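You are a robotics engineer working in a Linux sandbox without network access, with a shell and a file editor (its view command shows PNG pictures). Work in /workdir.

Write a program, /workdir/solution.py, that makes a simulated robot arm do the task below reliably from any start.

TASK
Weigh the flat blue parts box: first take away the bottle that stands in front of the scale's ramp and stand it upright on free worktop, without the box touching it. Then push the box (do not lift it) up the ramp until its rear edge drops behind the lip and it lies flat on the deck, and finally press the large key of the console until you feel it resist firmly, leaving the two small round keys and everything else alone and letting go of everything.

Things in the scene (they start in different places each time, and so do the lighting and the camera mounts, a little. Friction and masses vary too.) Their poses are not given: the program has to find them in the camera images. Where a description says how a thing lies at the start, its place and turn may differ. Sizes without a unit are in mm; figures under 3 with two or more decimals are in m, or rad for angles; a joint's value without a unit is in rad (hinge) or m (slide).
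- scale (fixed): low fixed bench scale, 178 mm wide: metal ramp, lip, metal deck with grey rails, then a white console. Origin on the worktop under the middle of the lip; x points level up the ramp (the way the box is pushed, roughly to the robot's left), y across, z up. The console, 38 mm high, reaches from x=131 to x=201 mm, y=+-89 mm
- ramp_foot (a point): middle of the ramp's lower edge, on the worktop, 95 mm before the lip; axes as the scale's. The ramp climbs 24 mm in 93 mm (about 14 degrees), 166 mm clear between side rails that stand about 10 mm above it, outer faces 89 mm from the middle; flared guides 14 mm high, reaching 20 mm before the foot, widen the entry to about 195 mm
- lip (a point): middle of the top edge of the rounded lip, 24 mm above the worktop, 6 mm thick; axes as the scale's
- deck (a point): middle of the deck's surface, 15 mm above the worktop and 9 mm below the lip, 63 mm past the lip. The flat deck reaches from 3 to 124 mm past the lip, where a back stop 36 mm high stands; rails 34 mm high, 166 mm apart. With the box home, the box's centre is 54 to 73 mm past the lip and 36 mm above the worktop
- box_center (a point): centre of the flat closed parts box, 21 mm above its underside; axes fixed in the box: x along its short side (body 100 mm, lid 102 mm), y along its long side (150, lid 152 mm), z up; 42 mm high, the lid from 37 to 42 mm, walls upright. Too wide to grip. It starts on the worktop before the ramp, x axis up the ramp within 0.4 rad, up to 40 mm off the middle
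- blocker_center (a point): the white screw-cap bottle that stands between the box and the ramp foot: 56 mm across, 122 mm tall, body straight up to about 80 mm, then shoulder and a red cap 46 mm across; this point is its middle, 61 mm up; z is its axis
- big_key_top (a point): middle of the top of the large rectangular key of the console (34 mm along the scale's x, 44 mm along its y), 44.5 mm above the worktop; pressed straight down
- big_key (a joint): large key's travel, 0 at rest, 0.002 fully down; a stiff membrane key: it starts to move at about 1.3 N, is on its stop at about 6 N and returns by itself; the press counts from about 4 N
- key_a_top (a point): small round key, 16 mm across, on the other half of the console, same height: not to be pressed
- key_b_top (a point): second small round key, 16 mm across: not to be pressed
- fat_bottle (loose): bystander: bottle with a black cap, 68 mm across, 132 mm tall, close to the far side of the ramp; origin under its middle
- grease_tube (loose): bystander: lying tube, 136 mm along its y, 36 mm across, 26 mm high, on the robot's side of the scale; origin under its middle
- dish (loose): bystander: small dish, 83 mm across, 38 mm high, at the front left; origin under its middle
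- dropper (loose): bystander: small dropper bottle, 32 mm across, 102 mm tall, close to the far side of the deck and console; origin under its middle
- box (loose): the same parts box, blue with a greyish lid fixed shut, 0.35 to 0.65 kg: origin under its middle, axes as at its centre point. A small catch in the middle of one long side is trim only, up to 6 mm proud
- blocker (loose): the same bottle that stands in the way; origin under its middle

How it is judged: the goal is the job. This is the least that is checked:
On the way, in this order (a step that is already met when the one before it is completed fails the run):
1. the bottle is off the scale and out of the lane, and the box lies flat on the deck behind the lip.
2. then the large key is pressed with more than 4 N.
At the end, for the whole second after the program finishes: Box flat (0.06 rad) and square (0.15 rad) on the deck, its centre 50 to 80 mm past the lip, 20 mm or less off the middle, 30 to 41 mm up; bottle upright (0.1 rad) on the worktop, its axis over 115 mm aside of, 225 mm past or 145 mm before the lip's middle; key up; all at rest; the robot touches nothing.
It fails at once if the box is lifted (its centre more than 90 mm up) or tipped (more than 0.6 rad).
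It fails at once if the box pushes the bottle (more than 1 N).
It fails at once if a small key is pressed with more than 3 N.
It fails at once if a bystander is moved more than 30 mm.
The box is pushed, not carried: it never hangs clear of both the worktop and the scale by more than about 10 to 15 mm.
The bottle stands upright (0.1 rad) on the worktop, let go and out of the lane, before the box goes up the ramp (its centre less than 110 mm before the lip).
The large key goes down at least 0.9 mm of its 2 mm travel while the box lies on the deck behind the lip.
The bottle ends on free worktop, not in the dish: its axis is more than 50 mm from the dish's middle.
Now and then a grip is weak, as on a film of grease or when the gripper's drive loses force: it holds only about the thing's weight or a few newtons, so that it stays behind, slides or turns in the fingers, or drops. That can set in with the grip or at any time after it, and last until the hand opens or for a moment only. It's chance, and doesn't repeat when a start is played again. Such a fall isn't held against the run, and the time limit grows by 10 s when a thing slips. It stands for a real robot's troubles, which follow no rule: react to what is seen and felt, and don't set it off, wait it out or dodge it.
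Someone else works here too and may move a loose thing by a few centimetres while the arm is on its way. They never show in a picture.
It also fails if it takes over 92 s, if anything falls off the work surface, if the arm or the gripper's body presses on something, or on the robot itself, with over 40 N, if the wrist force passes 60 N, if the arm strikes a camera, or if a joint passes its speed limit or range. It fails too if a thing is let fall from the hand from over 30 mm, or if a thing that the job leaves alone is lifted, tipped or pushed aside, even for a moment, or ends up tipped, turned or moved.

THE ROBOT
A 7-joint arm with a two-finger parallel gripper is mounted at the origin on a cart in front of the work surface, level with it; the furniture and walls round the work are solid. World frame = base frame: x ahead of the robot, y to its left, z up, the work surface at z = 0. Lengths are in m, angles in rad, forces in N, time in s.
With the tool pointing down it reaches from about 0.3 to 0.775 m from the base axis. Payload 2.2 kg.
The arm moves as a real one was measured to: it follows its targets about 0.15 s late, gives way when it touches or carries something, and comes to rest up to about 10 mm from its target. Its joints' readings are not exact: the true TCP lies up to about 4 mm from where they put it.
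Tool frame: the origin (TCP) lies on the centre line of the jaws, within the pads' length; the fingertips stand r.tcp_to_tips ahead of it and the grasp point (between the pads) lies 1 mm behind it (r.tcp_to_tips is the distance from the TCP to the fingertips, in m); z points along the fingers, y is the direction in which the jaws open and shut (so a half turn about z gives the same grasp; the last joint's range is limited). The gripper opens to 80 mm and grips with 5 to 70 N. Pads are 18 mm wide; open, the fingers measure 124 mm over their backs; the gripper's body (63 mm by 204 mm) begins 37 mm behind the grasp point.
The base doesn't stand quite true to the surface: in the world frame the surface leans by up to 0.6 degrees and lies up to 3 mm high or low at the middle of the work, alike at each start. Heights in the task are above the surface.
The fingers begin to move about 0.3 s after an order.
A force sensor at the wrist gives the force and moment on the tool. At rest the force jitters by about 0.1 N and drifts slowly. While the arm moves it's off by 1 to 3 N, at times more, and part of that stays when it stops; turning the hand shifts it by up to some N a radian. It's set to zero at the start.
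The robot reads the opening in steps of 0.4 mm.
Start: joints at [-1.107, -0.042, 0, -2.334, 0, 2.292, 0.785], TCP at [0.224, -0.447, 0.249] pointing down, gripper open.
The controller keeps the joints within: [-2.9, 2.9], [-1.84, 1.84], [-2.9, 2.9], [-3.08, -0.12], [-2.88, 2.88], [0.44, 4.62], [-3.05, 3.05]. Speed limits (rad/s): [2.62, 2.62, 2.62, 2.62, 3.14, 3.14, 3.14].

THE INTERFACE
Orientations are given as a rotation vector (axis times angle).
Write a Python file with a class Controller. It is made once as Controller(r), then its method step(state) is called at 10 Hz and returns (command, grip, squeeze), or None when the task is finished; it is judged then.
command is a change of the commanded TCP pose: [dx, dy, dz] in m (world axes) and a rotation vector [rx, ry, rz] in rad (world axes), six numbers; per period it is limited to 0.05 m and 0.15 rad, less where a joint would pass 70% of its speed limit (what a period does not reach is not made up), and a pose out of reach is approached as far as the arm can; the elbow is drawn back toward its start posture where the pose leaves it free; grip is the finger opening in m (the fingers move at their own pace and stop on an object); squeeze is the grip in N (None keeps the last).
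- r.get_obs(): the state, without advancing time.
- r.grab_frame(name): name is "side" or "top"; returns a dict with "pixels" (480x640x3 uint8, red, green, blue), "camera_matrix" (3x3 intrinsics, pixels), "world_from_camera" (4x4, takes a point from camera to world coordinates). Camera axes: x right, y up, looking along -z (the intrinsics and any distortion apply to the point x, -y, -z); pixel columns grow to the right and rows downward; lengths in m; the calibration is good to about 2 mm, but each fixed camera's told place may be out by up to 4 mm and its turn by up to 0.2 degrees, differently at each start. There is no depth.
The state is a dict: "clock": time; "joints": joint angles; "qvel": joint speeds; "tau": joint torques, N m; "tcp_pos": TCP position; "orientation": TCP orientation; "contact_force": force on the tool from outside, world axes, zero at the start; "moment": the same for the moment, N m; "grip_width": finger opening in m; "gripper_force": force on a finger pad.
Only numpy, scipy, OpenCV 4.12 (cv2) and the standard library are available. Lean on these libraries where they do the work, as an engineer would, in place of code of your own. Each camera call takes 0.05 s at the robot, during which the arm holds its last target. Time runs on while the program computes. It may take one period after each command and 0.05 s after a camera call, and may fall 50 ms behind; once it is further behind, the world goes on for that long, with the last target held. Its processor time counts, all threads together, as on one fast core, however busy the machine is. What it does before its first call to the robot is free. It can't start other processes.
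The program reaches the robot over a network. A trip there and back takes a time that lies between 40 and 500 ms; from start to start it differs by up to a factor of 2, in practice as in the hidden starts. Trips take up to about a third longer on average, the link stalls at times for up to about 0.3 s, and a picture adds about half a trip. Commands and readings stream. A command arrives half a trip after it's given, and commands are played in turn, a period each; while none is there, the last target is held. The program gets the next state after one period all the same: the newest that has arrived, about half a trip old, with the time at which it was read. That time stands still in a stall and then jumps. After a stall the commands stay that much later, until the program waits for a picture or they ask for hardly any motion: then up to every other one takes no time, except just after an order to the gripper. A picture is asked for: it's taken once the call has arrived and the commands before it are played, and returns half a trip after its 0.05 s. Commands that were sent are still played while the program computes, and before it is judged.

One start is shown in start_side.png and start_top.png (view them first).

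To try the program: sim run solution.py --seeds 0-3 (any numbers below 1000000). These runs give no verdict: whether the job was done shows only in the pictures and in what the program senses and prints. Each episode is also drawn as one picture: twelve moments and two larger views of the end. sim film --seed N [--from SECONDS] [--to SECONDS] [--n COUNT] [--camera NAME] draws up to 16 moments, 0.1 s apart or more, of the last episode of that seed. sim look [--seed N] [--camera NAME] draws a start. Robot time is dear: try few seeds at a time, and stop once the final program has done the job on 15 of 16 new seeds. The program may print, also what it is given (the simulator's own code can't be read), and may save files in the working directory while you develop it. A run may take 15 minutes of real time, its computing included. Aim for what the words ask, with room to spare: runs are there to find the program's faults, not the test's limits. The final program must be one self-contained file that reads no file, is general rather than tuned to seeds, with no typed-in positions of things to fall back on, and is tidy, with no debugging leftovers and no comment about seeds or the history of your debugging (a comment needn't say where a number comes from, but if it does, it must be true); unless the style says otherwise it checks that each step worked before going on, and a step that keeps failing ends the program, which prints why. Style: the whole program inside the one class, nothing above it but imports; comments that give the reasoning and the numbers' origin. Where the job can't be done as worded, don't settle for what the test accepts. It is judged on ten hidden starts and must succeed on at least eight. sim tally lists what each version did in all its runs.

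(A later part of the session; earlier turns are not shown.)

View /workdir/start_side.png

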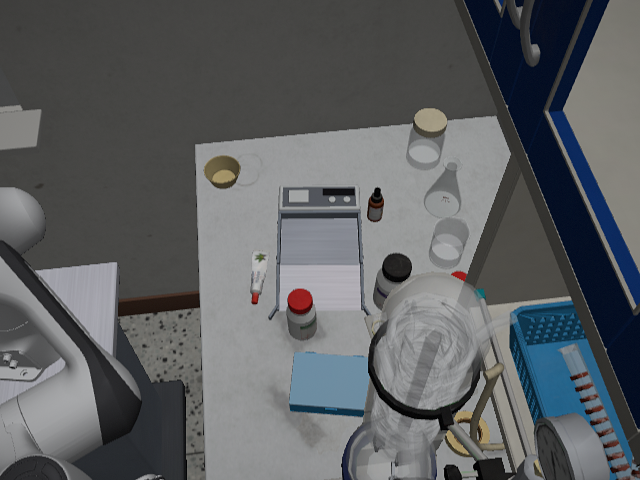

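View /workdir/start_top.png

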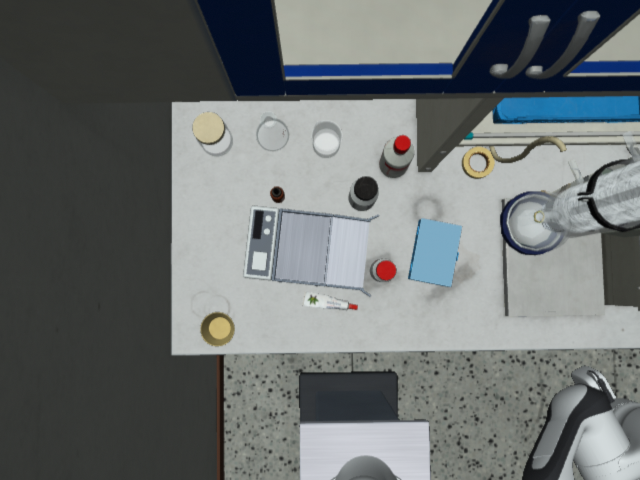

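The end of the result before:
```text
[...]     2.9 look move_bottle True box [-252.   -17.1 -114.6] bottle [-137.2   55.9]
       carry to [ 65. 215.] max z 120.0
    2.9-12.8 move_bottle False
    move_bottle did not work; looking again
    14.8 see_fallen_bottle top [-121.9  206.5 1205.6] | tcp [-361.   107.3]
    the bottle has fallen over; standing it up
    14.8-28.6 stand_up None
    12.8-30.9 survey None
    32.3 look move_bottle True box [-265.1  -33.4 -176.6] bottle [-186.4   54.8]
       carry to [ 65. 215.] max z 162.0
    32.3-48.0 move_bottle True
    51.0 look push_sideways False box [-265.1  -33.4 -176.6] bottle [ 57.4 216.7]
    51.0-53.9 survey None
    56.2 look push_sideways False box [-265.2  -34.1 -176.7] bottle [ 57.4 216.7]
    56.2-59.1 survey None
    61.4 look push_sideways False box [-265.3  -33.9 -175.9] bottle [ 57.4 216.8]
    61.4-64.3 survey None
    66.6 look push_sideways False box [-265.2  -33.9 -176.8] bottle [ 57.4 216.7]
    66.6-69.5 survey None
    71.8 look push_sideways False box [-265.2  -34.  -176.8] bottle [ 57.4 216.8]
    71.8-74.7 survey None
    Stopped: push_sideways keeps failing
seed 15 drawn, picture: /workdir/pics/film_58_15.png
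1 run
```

```bash
cd /workdir; cat solution.py
```

```text
from collections import Counter
from itertools import product

import cv2
import numpy as np
from scipy import ndimage, optimize, sparse
from scipy.spatial import KDTree
from scipy.spatial.transform import Rotation


class Controller:
    """Clear the bottle away, push the box onto the scale, press the large key."""

    class Failed(Exception):
        """A step that cannot be made to work."""

    DT = 0.1
    CONSOLE_X = 0.166
    KEY = np.array([0.164, 0.045])
    KEY_TOP = 0.0445
    BOX_HALF = np.array([0.051, 0.076])
    BOX_HEIGHT = 0.042
    DECK_HEIGHT = 0.015
    BOTTLE_RADIUS = 0.028
    CAP_WIDTH = 0.046
    CAP_HEIGHT = 0.114
    GRASP_HEIGHT = 0.107
    SKIM = 0.013
    HOVER = 0.19
    OFF_CENTRE = 0.022
    STANDOFF = 0.022
    LEAD = 0.02
    OPEN = 0.08
    PAD_HALF = 0.009
    HAND_HALF = np.array([0.032, 0.102])

    def __init__(self, r):
        self.r = r
        self.tips = r.tcp_to_tips
        self.grip, self.squeeze = self.OPEN, 40.0
        self.shift = {"top": np.zeros(3), "side": np.zeros(3)}
        self.white = {}
        self.bias = np.zeros(3)
        self.rising = None
        self.sent = None
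        self.job = self.run()
        cv2.setNumThreads(1)

    def step(self, state):
        self.state = state
        if self.sent is None:
            turn = Rotation.from_rotvec(state["orientation"])
            self.sent = (np.array(state["tcp_pos"]), turn)
            ahead = turn.apply([1, 0, 0])
            self.goal = np.r_[state["tcp_pos"], np.arctan2(ahead[1], ahead[0]), 0.0]
        try:
            next(self.job)
        except StopIteration:
            return None
        except self.Failed as why:
            print("Stopped:", why)
            return None
        place = self.goal[:3] + self.bias
        turn = Rotation.from_euler("ZYX", [self.goal[3], self.goal[4], np.pi])
        command = np.r_[place - self.sent[0], (turn * self.sent[1].inv()).as_rotvec()]
        self.sent = (place, turn)
        return command, self.grip, self.squeeze

    # ---------------------------------------------------------------- geometry

    @staticmethod
    def rot(angle):
        c, s = np.cos(angle), np.sin(angle)
        return np.array([[c, -s], [s, c]])

    def out_of(self, pose, xy):
        return np.asarray(xy) @ self.rot(pose[2]).T + pose[:2]

    def into(self, pose, xy):
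        return (np.asarray(xy) - pose[:2]) @ self.rot(pose[2])

    def gap(self, pose, half, xy):
        return np.linalg.norm(np.maximum(abs(self.into(np.asarray(pose), xy)) - half, 0), axis=-1)

    @staticmethod
    def grid(x0, x1, y0, y1, cell):
        return np.dstack(np.mgrid[x0:x1:cell, y0:y1:cell])

    # ------------------------------------------------------------------ vision

    def picture(self, name):
        frame = dict(self.r.grab_frame(name), name=name)
        frame["pixels"] = frame["pixels"].astype(np.float32)
        return frame

    def eye(self, frame):
        return frame["world_from_camera"][:3, 3] + self.shift[frame["name"]]

    def sample(self, frame, xy, z, pose=None):
        xy = self.out_of(self.scale if pose is None else pose, xy)
        points = np.dstack([xy, np.broadcast_to(z, xy.shape[:2])])
        local = (points - self.eye(frame)) @ frame["world_from_camera"][:3, :3] * [1, -1, -1]
        uv = (local @ frame["camera_matrix"].T / local[..., 2:]).astype(np.float32)
        return cv2.remap(frame["pixels"], uv[..., 0], uv[..., 1], cv2.INTER_LINEAR)

    def console_pattern(self, xy, parallax=0.0):
        def patch(points, centre, half):
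            return np.all(abs(points - centre) < half, axis=-1)

        xy = xy + [self.CONSOLE_X, 0]
        grey = np.ones(xy.shape[:2], np.float32)
        grey[patch(xy, [self.CONSOLE_X, 0], [0.027, 0.080])] = 0.55
        grey[patch(xy, [0.178, -0.043], [0.010, 0.035])] = 0.15
        grey[patch(xy - parallax, self.KEY, [0.017, 0.022])] = 1
        for y in (-0.028, -0.060):
            grey[np.linalg.norm(xy - parallax - [0.154, y], axis=-1) < 0.008] = 1
        return grey

    def search_console(self, frame):
        cell, half = 0.004, 24
        world = self.grid(0.25, 0.9, -0.4, 0.6, cell)
        grey = self.sample(frame, world, 0.04, np.zeros(3)).mean(2)
        window = self.grid(-half, half + 1, -half, half + 1, 1) * cell
        found = []
        for yaw in np.pi / 2 + np.arange(-0.9, 0.91, 0.06):
            local = window @ self.rot(yaw)
            mask = np.all(abs(local) < [0.034, 0.088], axis=-1).astype(np.float32)
            match = cv2.matchTemplate(grey, self.console_pattern(local), cv2.TM_CCOEFF_NORMED, mask=mask)
            _, score, _, (col, row) = cv2.minMaxLoc(np.where(abs(match) <= 1, match, 0))
            found.append((score, *world[row + half, col + half], yaw))
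        return np.array(max(found)[1:])

    def fit_console(self, frame, pose):
        local = self.grid(-0.0315, 0.032, -0.0845, 0.085, 0.001)
        eye = self.eye(frame)
        parallax = -self.into(pose, eye[:2]) * 0.006 / eye[2]
        pattern = cv2.GaussianBlur(self.console_pattern(local, parallax), (0, 0), 1.2).ravel()

        def mismatch(trial):
            return -np.corrcoef(pattern, self.sample(frame, local, 0.0385, trial)[..., 1].ravel())[0, 1]

        simplex = pose + np.vstack([np.zeros(3), np.diag([0.004, 0.004, 0.03])])
        fit = optimize.minimize(mismatch, pose, method="Nelder-Mead",
                                options={"initial_simplex": simplex, "xatol": 2e-4})
        return fit.x, -fit.fun

    def find_scale(self):
        for _ in range(3):
            top, side = self.picture("top"), self.picture("side")
            by_top, top_score = self.fit_console(top, self.search_console(top))
            by_side, side_score = self.fit_console(side, by_top)
            if min(top_score, side_score) > 0.75:
                break
        else:
            raise self.Failed("the scale's console is not to be found in both pictures")
        console = by_top + [0.5, 0.35, 0.5] * (by_side - by_top)
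        self.shift["top"][:2] = (console - by_top)[:2]
        self.shift["side"][:2] = (console - by_side)[:2]
        self.scale = np.r_[self.out_of(console, [-self.CONSOLE_X, 0]), console[2]]
        for frame in (top, side):
            around = self.sample(frame, self.grid(-0.3, 0.25, -0.25, 0.15, 0.01), 0.0)
            self.white[frame["name"]] = np.median(around, axis=(0, 1))
        return top

    def colours(self, frame, xy, z):
        return np.moveaxis(self.sample(frame, xy, z) / self.white[frame["name"]], -1, 0)

    @staticmethod
    def blobs(mask, trim):
        disc = cv2.getStructuringElement(cv2.MORPH_ELLIPSE, (trim, trim))
        count, labels = cv2.connectedComponents(cv2.morphologyEx(mask.astype(np.uint8), cv2.MORPH_OPEN, disc))
        return [labels == k for k in range(1, count)]

    def red_patches(self, frame, near, reach, z):
        area = self.grid(-reach, reach, -reach, reach, 0.001) + near
        red, green, blue = self.colours(frame, area, z)
        patches = []
        for blob in self.blobs(red > 1.5 * np.maximum(green, blue) + 0.03, 7):
            pose, size = self.rectangle(area[blob])
            if np.linalg.norm(self.out_of(self.scale, pose[:2])) < 0.775:
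                patches.append((area[blob].mean(0), pose[2], size))
        return sorted(patches, key=lambda patch: np.linalg.norm(patch[0] - near))

    @staticmethod
    def rectangle(points):
        centre, size, degrees = cv2.minAreaRect(points.astype(np.float32))
        yaw = np.radians(degrees + (90 if size[0] > size[1] else 0))
        return np.r_[centre, (yaw + np.pi / 2) % np.pi - np.pi / 2], np.sort(size)

    def see_cap(self, frame, near, reach):
        for centre, _, size in self.red_patches(frame, near, reach, self.CAP_HEIGHT):
            if size[0] > 0.87 * self.CAP_WIDTH and size[1] < 1.4 * self.CAP_WIDTH:
                return centre
        return None

    def see_fallen_bottle(self, top):
        body = self.grid(-0.11, -0.02, -0.028, 0.029, 0.002)
        for centre, yaw, size in self.red_patches(top, self.bottle, 0.3, self.BOTTLE_RADIUS):
            if not 0.8 * self.CAP_WIDTH < size[1] < 1.2 * self.CAP_WIDTH:
                continue

            def change(pose):
                xy = self.out_of(pose, body)
                before = self.colours(self.first_top, xy, self.BOTTLE_RADIUS)
                before[:, np.linalg.norm(xy - self.first_bottle, axis=-1) < 0.04] = 1
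                return np.minimum(abs(self.colours(top, xy, self.BOTTLE_RADIUS) - before), 0.12).mean()

            yaws = yaw + np.add.outer([0, np.pi], np.arange(-0.3, 0.31, 0.03)).ravel()
            return max((np.r_[centre, each] for each in yaws), key=change)
        return None

    def see_box(self, frame, partly_hidden=False):
        def blueness(xy, z):
            red, green, blue = self.colours(frame, xy, z)
            return np.minimum(green, blue) - red, red

        area = self.grid(-0.45, 0.16, -0.22, 0.22, 0.002)
        floor = 0.0
        for _ in range(2):
            lid = floor + self.BOX_HEIGHT
            excess, red = blueness(area, lid)
            blob = max(self.blobs(excess > np.maximum(0.14 * red, 0.06), 5), key=np.sum, default=None)
            if blob is None:
                return None
            floor = self.DECK_HEIGHT if area[blob][:, 0].mean() > -0.06 else 0.0
        pose, size = self.rectangle(area[blob])
        missing = np.maximum(2 * self.BOX_HALF - size, 0)
        if missing.max() > (0.05 if partly_hidden else 0.007):
            return None
        pose[:2] = self.out_of(pose, missing * [-0.5, 0.5])

        count = 24
        normals = np.repeat([[1, 0], [0, 1], [-1, 0], [0, -1]], count, axis=0)
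        along = np.tile(np.linspace(-0.85, 0.85, count), 4)[:, None]
        outline = (normals + along * normals[:, ::-1]) * self.BOX_HALF
        eye = self.eye(frame)
        slant = np.sum((self.into(pose, self.into(self.scale, eye[:2])) - outline) * normals, 1) / eye[2]
        wall_shows = slant * self.BOX_HEIGHT > 0.001
        outline = outline - 0.001 * normals * wall_shows[:, None]
        heights = np.where(wall_shows, floor, lid)[:, None]
        for reach in (0.009 if partly_hidden else 0.024, 0.006):
            steps = np.arange(-reach, reach, 0.0005)
            probes = self.out_of(pose, outline[:, None] + steps[:, None] * normals[:, None])
            fall = -ndimage.gaussian_filter1d(blueness(probes, heights)[0], 3, axis=1, order=1)
            clear = fall.max(1) > 0.3 * np.percentile(fall.max(1), 75)
            if partly_hidden:
                clear[2 * count:3 * count] = False
            edge = probes[np.arange(len(probes)), fall.argmax(1)]

            def misses(trial):
                return np.sum((self.into(trial, edge) - outline) * normals, 1) * clear

            pose = optimize.least_squares(misses, pose, loss="cauchy", f_scale=reach / 10,
                                          x_scale=[1, 1, 15]).x
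        seen = (clear & (abs(misses(pose)) < 0.003)).reshape(4, count).mean(1)
        enough = seen[[0, 3]].min() > 0.4 if partly_hidden else np.sort(seen)[1] > 0.3 and seen.mean() > 0.5
        return pose if enough else None

    def map_worktop(self, frame):
        self.cell = 0.0025
        self.map = self.grid(-0.68, 0.44, -0.40, 0.32, self.cell)
        shade = np.log(self.sample(frame, self.map, 0.0) + 8)
        slope = ndimage.gaussian_gradient_magnitude(shade.mean(2), 1)
        tint = shade - np.log(self.white[frame["name"]] + 8)
        taken = (slope > 0.05) | (abs(tint.mean(2)) > 0.45) | (np.ptp(tint, axis=2) > 0.15)
        taken = ndimage.binary_dilation(taken, iterations=8, mask=slope > 0.022)
        taken &= self.gap(self.box, self.BOX_HALF, self.map) > 0.025
        taken &= np.linalg.norm(self.map - self.bottle, axis=-1) > 0.055
        mirrored = np.dstack([self.map[..., 0], abs(self.map[..., 1])])
        to_scale = np.minimum(self.gap([0.058, 0, 0], [0.143, 0.089], self.map),
                              self.gap([-0.103, 0.092, -0.6], [0.016, 0.003], mirrored))
        taken = taken & (to_scale > 0.018) | (to_scale == 0)
        for speck in self.blobs(taken, 1):
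            if speck.sum() * self.cell ** 2 < 0.0008 and abs(tint[speck]).max() < 0.45:
                taken[speck] = False
        free = np.any([b for b in self.blobs(~taken, 7) if b.sum() * self.cell ** 2 > 0.012], axis=0)
        self.room = ndimage.distance_transform_edt(free) * self.cell

        eye = self.eye(frame)
        under_eye = self.into(self.scale, eye[:2])

        def room_from(things):
            swept = [self.read_map(things.astype(float), under_eye + (self.map - under_eye) / (1 - z / eye[2]))
                     for z in np.linspace(0, 0.2, 5)]
            return ndimage.distance_transform_edt(np.max(swept, axis=0) < 0.5) * self.cell

        tall = ~free & (to_scale > 0.022) & (np.linalg.norm(self.out_of(self.scale, self.map), axis=-1) > 0.6)
        beside_scale = self.gap([0.05, 0, 0], [0.17, 0.215], self.map) == 0
        self.room_low_hand = room_from(tall)
        self.room_high_hand = room_from(tall & ~beside_scale)

    def read_map(self, layer, xy):
        index = np.moveaxis((xy - self.map[0, 0]) / self.cell, -1, 0)
        return ndimage.map_coordinates(layer, index, order=1, mode="nearest")

    # ---------------------------------------------------------------- planning

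    def push_pose(self, box, push, standoff=0.0):
        side, offset, turn, opening = push
        if side:
            place = [offset, side * (self.BOX_HALF[1] + (self.PAD_HALF if opening else 0.015) + standoff)]
        else:
            place = [-(self.BOX_HALF[0] + self.PAD_HALF + standoff), offset]
        return np.r_[self.out_of(box, place), box[2] + turn]

    def hand_room(self, layer, xy, yaw):
        ends = 0.08 * np.stack([-np.sin(yaw), np.cos(yaw)], axis=-1)
        return np.min([self.read_map(layer, xy + k * ends) for k in (-1, -0.5, 0, 0.5, 1)], axis=0) - self.HAND_HALF[0]

    def plan_push(self):
        x, y, yaw = self.box
        error = y + self.LEAD * yaw
        if abs(error) > 0.012 and x < -0.14:
            side = np.sign(error)
            options = [(side, offset, -np.pi / 2, 0.05) for offset in (0.0, 0.012)]
            options += [(side, 0.0, turn, 0.0) for turn in np.radians([-90, -68, -112, -45, -135, -22, 0])]
            for push in options:
                start = self.push_pose(self.box, push, self.STANDOFF)
                fingers = self.out_of(start, np.outer([-1, 1], [0, push[3] / 2 + 0.008]))
                if (self.hand_room(self.room_low_hand, start[None, :2], start[2])[0] > -0.02
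                        and self.gap([0.043, 0, 0], [0.158, 0.103], fingers).min() > 0.016):
                    return push
        return self.rear_push()

    def rear_push(self):
        offset = np.clip(0.1 * self.box[2], 0, self.OFF_CENTRE) if self.box[0] < -0.185 else self.OFF_CENTRE
        return 0, offset, 0.0, self.OPEN

    def room_from_hand(self, xy):
< truncated lines 330-376 >
...ding + np.pi / 4) % np.pi - 0.75 * np.pi
        choices = np.linspace(0, -np.pi / 2, 10)[:, None]
        room = self.hand_room(self.room_high_hand, route, choices)
        room[:, -1:] = self.hand_room(self.room_low_hand, route[-1:], choices)
        yaw = choices[np.argmin(abs(choices - wanted) + 500 * np.maximum(-room, 0), axis=0), 0]
        yaw = np.minimum.accumulate(np.min(yaw + 18 * abs(run[:, None] - run), axis=1))
        return route, self.GRASP_HEIGHT + lift, yaw

    def plan_transfer(self, start, end):
        options = []
        for dx, dy, share in product((0, 0.06, 0.12), (0, 0.06), (0.5, 0, 1)):
            via = np.r_[(start[:2] + end[:2]) / 2 + [dx, dy], start[2] + share * (end[2] - start[2])]
            way = np.vstack([np.linspace(start, via, 12), np.linspace(via, end, 12)])
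            room = self.hand_room(self.room_high_hand, way[:, :2], way[:, 2])
            squeeze = max(min(room[0], room[-1], 0.01) - room.min(), 0)
            options.append((100 * squeeze + dx + dy + 0.2 * abs(share - 0.5), via, way))
        return min(options, key=lambda option: option[0])[1:]

    # ------------------------------------------------------------------ motion

    def world(self, xy, z, yaw, tilt=0.0):
        return np.r_[self.out_of(self.scale, xy), z, self.scale[2] + yaw, tilt]

    def here(self):
        return self.into(self.scale, self.state["tcp_pos"][:2])

    def wait(self, seconds):
        end = self.state["clock"] + seconds
        for _ in range(round(seconds / self.DT)):
            yield
        while self.state["clock"] < end - self.DT / 2:
            yield

    def move(self, *targets, speed=0.3, stop=None, steer=False):
        route = np.array([self.goal, *targets])
        legs = np.diff(route, axis=0)
        times = np.maximum(np.linalg.norm(legs[:, :3], axis=1) / speed, np.linalg.norm(legs[:, 3:], axis=1) / 1.25)
        times = np.r_[0, np.cumsum(times + 1e-6)]
        pace = np.convolve(np.ones(int(np.ceil(times[-1] / self.DT))), np.ones(4 if speed > 0.05 else 1))
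        trail = [self.goal[:3]]
        for time in times[-1] * np.cumsum(pace) / pace.sum():
            if stop and stop():
                return False
            self.goal = np.array([np.interp(time, times, column) for column in route.T])
            if steer:
                trail.extend(np.linspace(trail[-1], self.goal[:3], 4)[1:])
                error = min(trail[-36:] - self.state["tcp_pos"], key=np.linalg.norm)
                self.bias = np.clip(self.bias + 0.1 * error, -0.012, 0.012)
            yield
        return True

    def move_z(self, z, speed=0.25, stop=None):
        outward = self.goal[:2] / np.linalg.norm(self.goal[:2])
        rising = z > self.goal[2]
        if rising != self.rising:
            self.bias = np.r_[-0.006 * outward, 0.002] if rising else np.r_[0.004 * outward, -0.001]
        self.rising = rising
        return (yield from self.move(np.r_[self.goal[:2], z, self.goal[3:]], speed=speed, stop=stop))

    def travel(self, pose, z):
        target = self.world(pose[:2], z, pose[2])
        if np.all(abs(target - self.goal) < [0.04, 0.04, 0.01, 0.3, 0.3]):
            yield from self.move(target, speed=0.15)
            return
        via, way = self.plan_transfer(np.r_[self.into(self.scale, self.goal[:2]), self.goal[3] - self.scale[2]], pose)
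        close = np.linalg.norm(way[:, :2] - self.bottle, axis=1).min() < 0.11
        height = max(z, self.HOVER if close else 0.12)
        if self.goal[2] < height:
            yield from self.move_z(height)
        yield from self.move(self.world(via[:2], (self.goal[2] + height) / 2, via[2]),
                             self.world(pose[:2], height, pose[2]))
        if z < height:
            yield from self.move_z(z)

    def rest(self):
        yield from self.wait(0.4)
        for _ in range(10):
            before = self.state["tcp_pos"]
            yield from self.wait(0.1)
            if np.linalg.norm(self.state["tcp_pos"] - before) < 0.0006:
                break

    def settle(self, tolerance=0.0025):
        yield from self.rest()
        for _ in range(2):
            error = self.goal[:3] - self.state["tcp_pos"]
            if np.linalg.norm(error) < tolerance:
                break
            self.bias = np.clip(self.bias + error, -0.015, 0.015)
            yield from self.rest()

    def set_grip(self, opening):
        self.grip = opening
        yield from self.wait(0.6)
        for _ in range(10):
            before = self.state["grip_width"]
            yield from self.wait(0.2)
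            if abs(self.state["grip_width"] - before) < 0.0005:
                break

    def tare(self):
        self.force_zero = np.array(self.state["contact_force"])

    def force(self):
        felt = self.state["contact_force"] - self.force_zero
        return np.r_[felt[:2] @ self.rot(self.scale[2]), felt[2]]

    # ----------------------------------------------------------------- the job

    def run(self):
        top = self.find_scale()
        self.box = self.see_box(top)
        self.bottle = self.see_cap(top, np.array([-0.14, 0]), 0.15)
        if self.box is None or self.bottle is None:
            raise self.Failed("the box or the bottle is not to be seen before the ramp")
        self.first_top, self.first_bottle = top, self.bottle
        self.map_worktop(top)
        tries = Counter()
        while True:
            action, pose, z, self.grip = self.next_action()
            tries[action] += 1
            if tries[action] > 5:
                raise self.Failed(f"{action.__name__} keeps failing")
            yield from self.travel(pose, z)
            yield from self.wait(0.2)
            if not self.look(action):
                yield from self.survey()
            elif self.next_action()[0] == action:
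                if not (yield from action()):
                    print(f"{action.__name__} did not work; looking again")
                    yield from self.survey()
                elif action == self.press_key:
                    return

    def next_action(self):
        if self.room_from_hand(self.bottle) < 0.008:
            return self.move_bottle, np.r_[self.bottle, self.grasp_yaw()], self.HOVER, self.OPEN
        if self.box[0] > 0.057 and abs(self.box[1]) < 0.015 and abs(self.box[2]) < 0.12:
            return self.press_key, np.r_[self.KEY, 0], 0.075, 0.0
        push = self.plan_push()
        return (self.push_sideways if push[0] else self.push_home, self.push_pose(self.box, push, self.STANDOFF),
                0.07 if self.box[0] < -0.15 else 0.11, push[3])

    def look(self, action):
        top, side = self.picture("top"), self.picture("side")
        box = self.see_box(top)
        if box is None:
            box = self.see_box(side)
        if box is None and (action == self.push_home or action == self.push_sideways and self.box[1] > 0):
            box = self.see_box(top, partly_hidden=True)
        cap = self.see_cap(top, self.bottle, 0.09)
        if cap is None:
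            cap = self.see_cap(side, self.bottle, 0.09)
        if box is not None:
            self.box = box
        if cap is not None:
            self.bottle = cap
        return cap is not None and (box is not None or action == self.move_bottle)

    def survey(self):
        for place in [[-0.36, 0.10]] * 3 + [[0.15, 0.15]] * 2:
            yield from self.travel(np.r_[place, -np.pi / 4], 0.24)
            yield from self.wait(0.3)
            top = self.picture("top")
            box, cap = self.see_box(top), self.see_cap(top, self.bottle, 0.25)
            if box is None:
                continue
            self.box = box
            if cap is not None:
                self.bottle = cap
                return
            fallen = self.see_fallen_bottle(top)
            if fallen is not None:
                yield from self.stand_up(fallen)
        raise self.Failed("the box or the upright bottle is no longer to be seen")

    def stand_up(self, fallen):
        print("the bottle has fallen over; standing it up")
        cap = fallen[:2]
        angles = np.radians(np.arange(0, 91, 10))
        arc = np.array([self.rot(angle) @ [self.CAP_HEIGHT, self.BOTTLE_RADIUS] for angle in angles])
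        way = self.out_of(fallen, np.outer(arc[:, 0] - self.CAP_HEIGHT, [1, 0]))
        lean = np.interp(angles, np.radians([0, 40, 90]), np.radians([0, 22, -28]))
        wrist = way + np.outer(0.15 * np.sin(lean), self.rot(fallen[2])[:, 0])
        for twist in (0, 0.2, -0.2, 0.4, -0.4):
            yaw = (fallen[2] + twist + 0.75 * np.pi) % np.pi - 0.75 * np.pi
            fingers = self.out_of(np.r_[cap, yaw], [[0, -0.042], [0, 0.042]])
            if (self.hand_room(self.room_low_hand, way[:5], yaw).min() > -0.03
                    and self.hand_room(self.room_high_hand, wrist, yaw).min() > -0.03
                    and self.gap(self.box, self.BOX_HALF, fingers).min() > 0.012):
                break
        else:
            raise self.Failed("the fallen bottle lies where the hand has no room to take it")
        tilts = lean * np.sign(np.cos(yaw - fallen[2]))
        targets = [self.world(xy, z + 0.003, yaw, tilt) for xy, z, tilt in zip(way, arc[:, 1], tilts)]

        def trouble():
            return not self.holding() or np.linalg.norm(self.force()) > 15

        self.grip = 0.07
        yield from self.travel(np.r_[cap, yaw], self.HOVER)
        if (yield from self.lower(self.BOTTLE_RADIUS, 0.07)):
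            yield from self.settle()
            self.squeeze = 5.0
            yield from self.set_grip(0.0)
            raised = yield from self.move(*targets[:5], speed=0.05, stop=trouble, steer=True)
            self.squeeze = 40.0
            yield from self.wait(0.4)
            if raised and (yield from self.move(*targets[5:], speed=0.05, stop=trouble, steer=True)):
                yield from self.set_down()
            yield from self.set_grip(self.OPEN)
        self.bottle = self.here()
        yield from self.move_z(self.HOVER)

    def holding(self):
        return abs(self.state["grip_width"] - self.CAP_WIDTH) < 0.006

    def move_bottle(self):
        yaw = self.grasp_yaw()
        targets = [self.world(*point) for point in zip(*self.plan_carry())]
        yield from self.move(self.world(self.bottle, self.HOVER - 0.02, yaw), speed=0.15)
        if not (yield from self.lower(self.GRASP_HEIGHT, 0.08)):
            return False
        yield from self.settle()
        yield from self.set_grip(0.0)

        def trouble():
            weak = self.state["gripper_force"] < 0.5 * self.squeeze
            low = self.goal[2] < self.GRASP_HEIGHT + self.SKIM + 0.003
            return not self.holding() or weak and low or np.linalg.norm(self.force()) > 12

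        held = yield from self.move_z(targets[0][2], 0.06, trouble)
        if held:
            yield from self.wait(0.3)
            held = yield from self.move(*targets, speed=0.06, stop=trouble, steer=True)
        if self.holding():
            held = (yield from self.set_down()) and held
        self.bottle = self.here()
        yield from self.set_grip(self.OPEN)
        yield from self.move_z(self.HOVER)
        return held

    def set_down(self):
        yield from self.rest()
        self.tare()
        yield from self.move_z(self.GRASP_HEIGHT - 0.010, 0.02, lambda: self.force()[2] > 2.5 or not self.holding())
        return self.holding()

    def lower(self, z, speed):
        self.tare()

        def blocked():
            return self.force()[2] > 6

        if not (yield from self.move_z(z, speed, blocked)):
            return False
        yield from self.wait(0.4)
        return not blocked()

    def reach_box(self, push):
        start = self.push_pose(self.box, push, self.STANDOFF)
        if self.grip != push[3]:
            yield from self.set_grip(push[3])
        if np.linalg.norm(self.world(start[:2], self.goal[2], start[2]) - self.goal) > 0.003:
            yield from self.travel(start, self.goal[2])
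        return ((yield from self.lower(self.push_height(start[0]), 0.08))
                and (yield from self.push(self.push_pose(self.box, push))))

    def push_height(self, x):
        return self.tips + np.interp(x, [-0.14, -0.06], [0.020, 0.036])

    def push(self, *poses):
        targets = [self.world(pose[:2], self.push_height(pose[0]), pose[2]) for pose in poses]
        return (yield from self.move(*targets, speed=0.04, steer=True,
                                     stop=lambda: np.linalg.norm(self.force()) > 22))

    def back_off(self, direction):
        yield from self.move(self.goal + np.r_[self.rot(self.scale[2]) @ direction * 0.025, 0.006, 0, 0], speed=0.12)

    def push_sideways(self):
        push = self.plan_push()
        x, _, yaw = self.box
        aim = np.array([x, -self.LEAD * yaw, yaw])
        done = (yield from self.reach_box(push)) and (yield from self.push(self.push_pose(aim, push)))
        if done:
            yield from self.wait(0.3)
        yield from self.back_off([0, push[0]])
        self.box = aim
        return done

    def push_home(self):
        push = self.rear_push()
        x = self.push_pose(self.box, push)[0]
        ahead = self.BOX_HALF[0] + self.PAD_HALF
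        done = yield from self.reach_box(push)
        if done and self.box[0] < -0.185:
            x = -0.233
            done = yield from self.push([x - 0.008, push[1], 0], [x, push[1], 0])
            yield from self.rest()
            box = self.see_box(self.picture("top"), partly_hidden=True)
            done = done and box is not None and abs(box[1]) + 0.05 * abs(box[2]) < 0.018
            if done:
                ahead = np.clip(box[0] - self.here()[0], ahead - 0.01, ahead + 0.01)
                y = self.OFF_CENTRE + box[1]
                done = yield from self.push([x - 0.008, push[1], 0], [x - 0.008, y, 0], [x, y, 0])
        if done:
            stations = [station for station in (-0.2, -0.14, -0.06) if station > x + 0.01] + [0.069 - ahead]
            done = yield from self.push(*([station, self.OFF_CENTRE, 0] for station in stations))
        if done:
            yield from self.wait(0.3)
        yield from self.back_off([-1, 0])
        self.box = np.array([0.066, 0, 0])
        return done

    def press_key(self):
        yield from self.move_z(self.KEY_TOP + self.tips + 0.012, 0.05)
        yield from self.settle()
        self.tare()
        pressed = False
        for _ in range(3):
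            yield from self.move_z(self.KEY_TOP + self.tips - 0.028, 0.012, lambda: self.force()[2] > 8)
            yield from self.wait(0.5)
            pressed = self.force()[2] > 8
            if pressed:
                break
        at_key = abs(self.state["tcp_pos"][2] - self.tips - self.KEY_TOP + 0.002) < 0.009
        yield from self.move(np.r_[self.goal[:2], self.KEY_TOP + self.tips + 0.005, self.goal[3:]], speed=0.05)
        yield from self.move_z(0.13)
        yield from self.rest()
        return pressed and at_key
```

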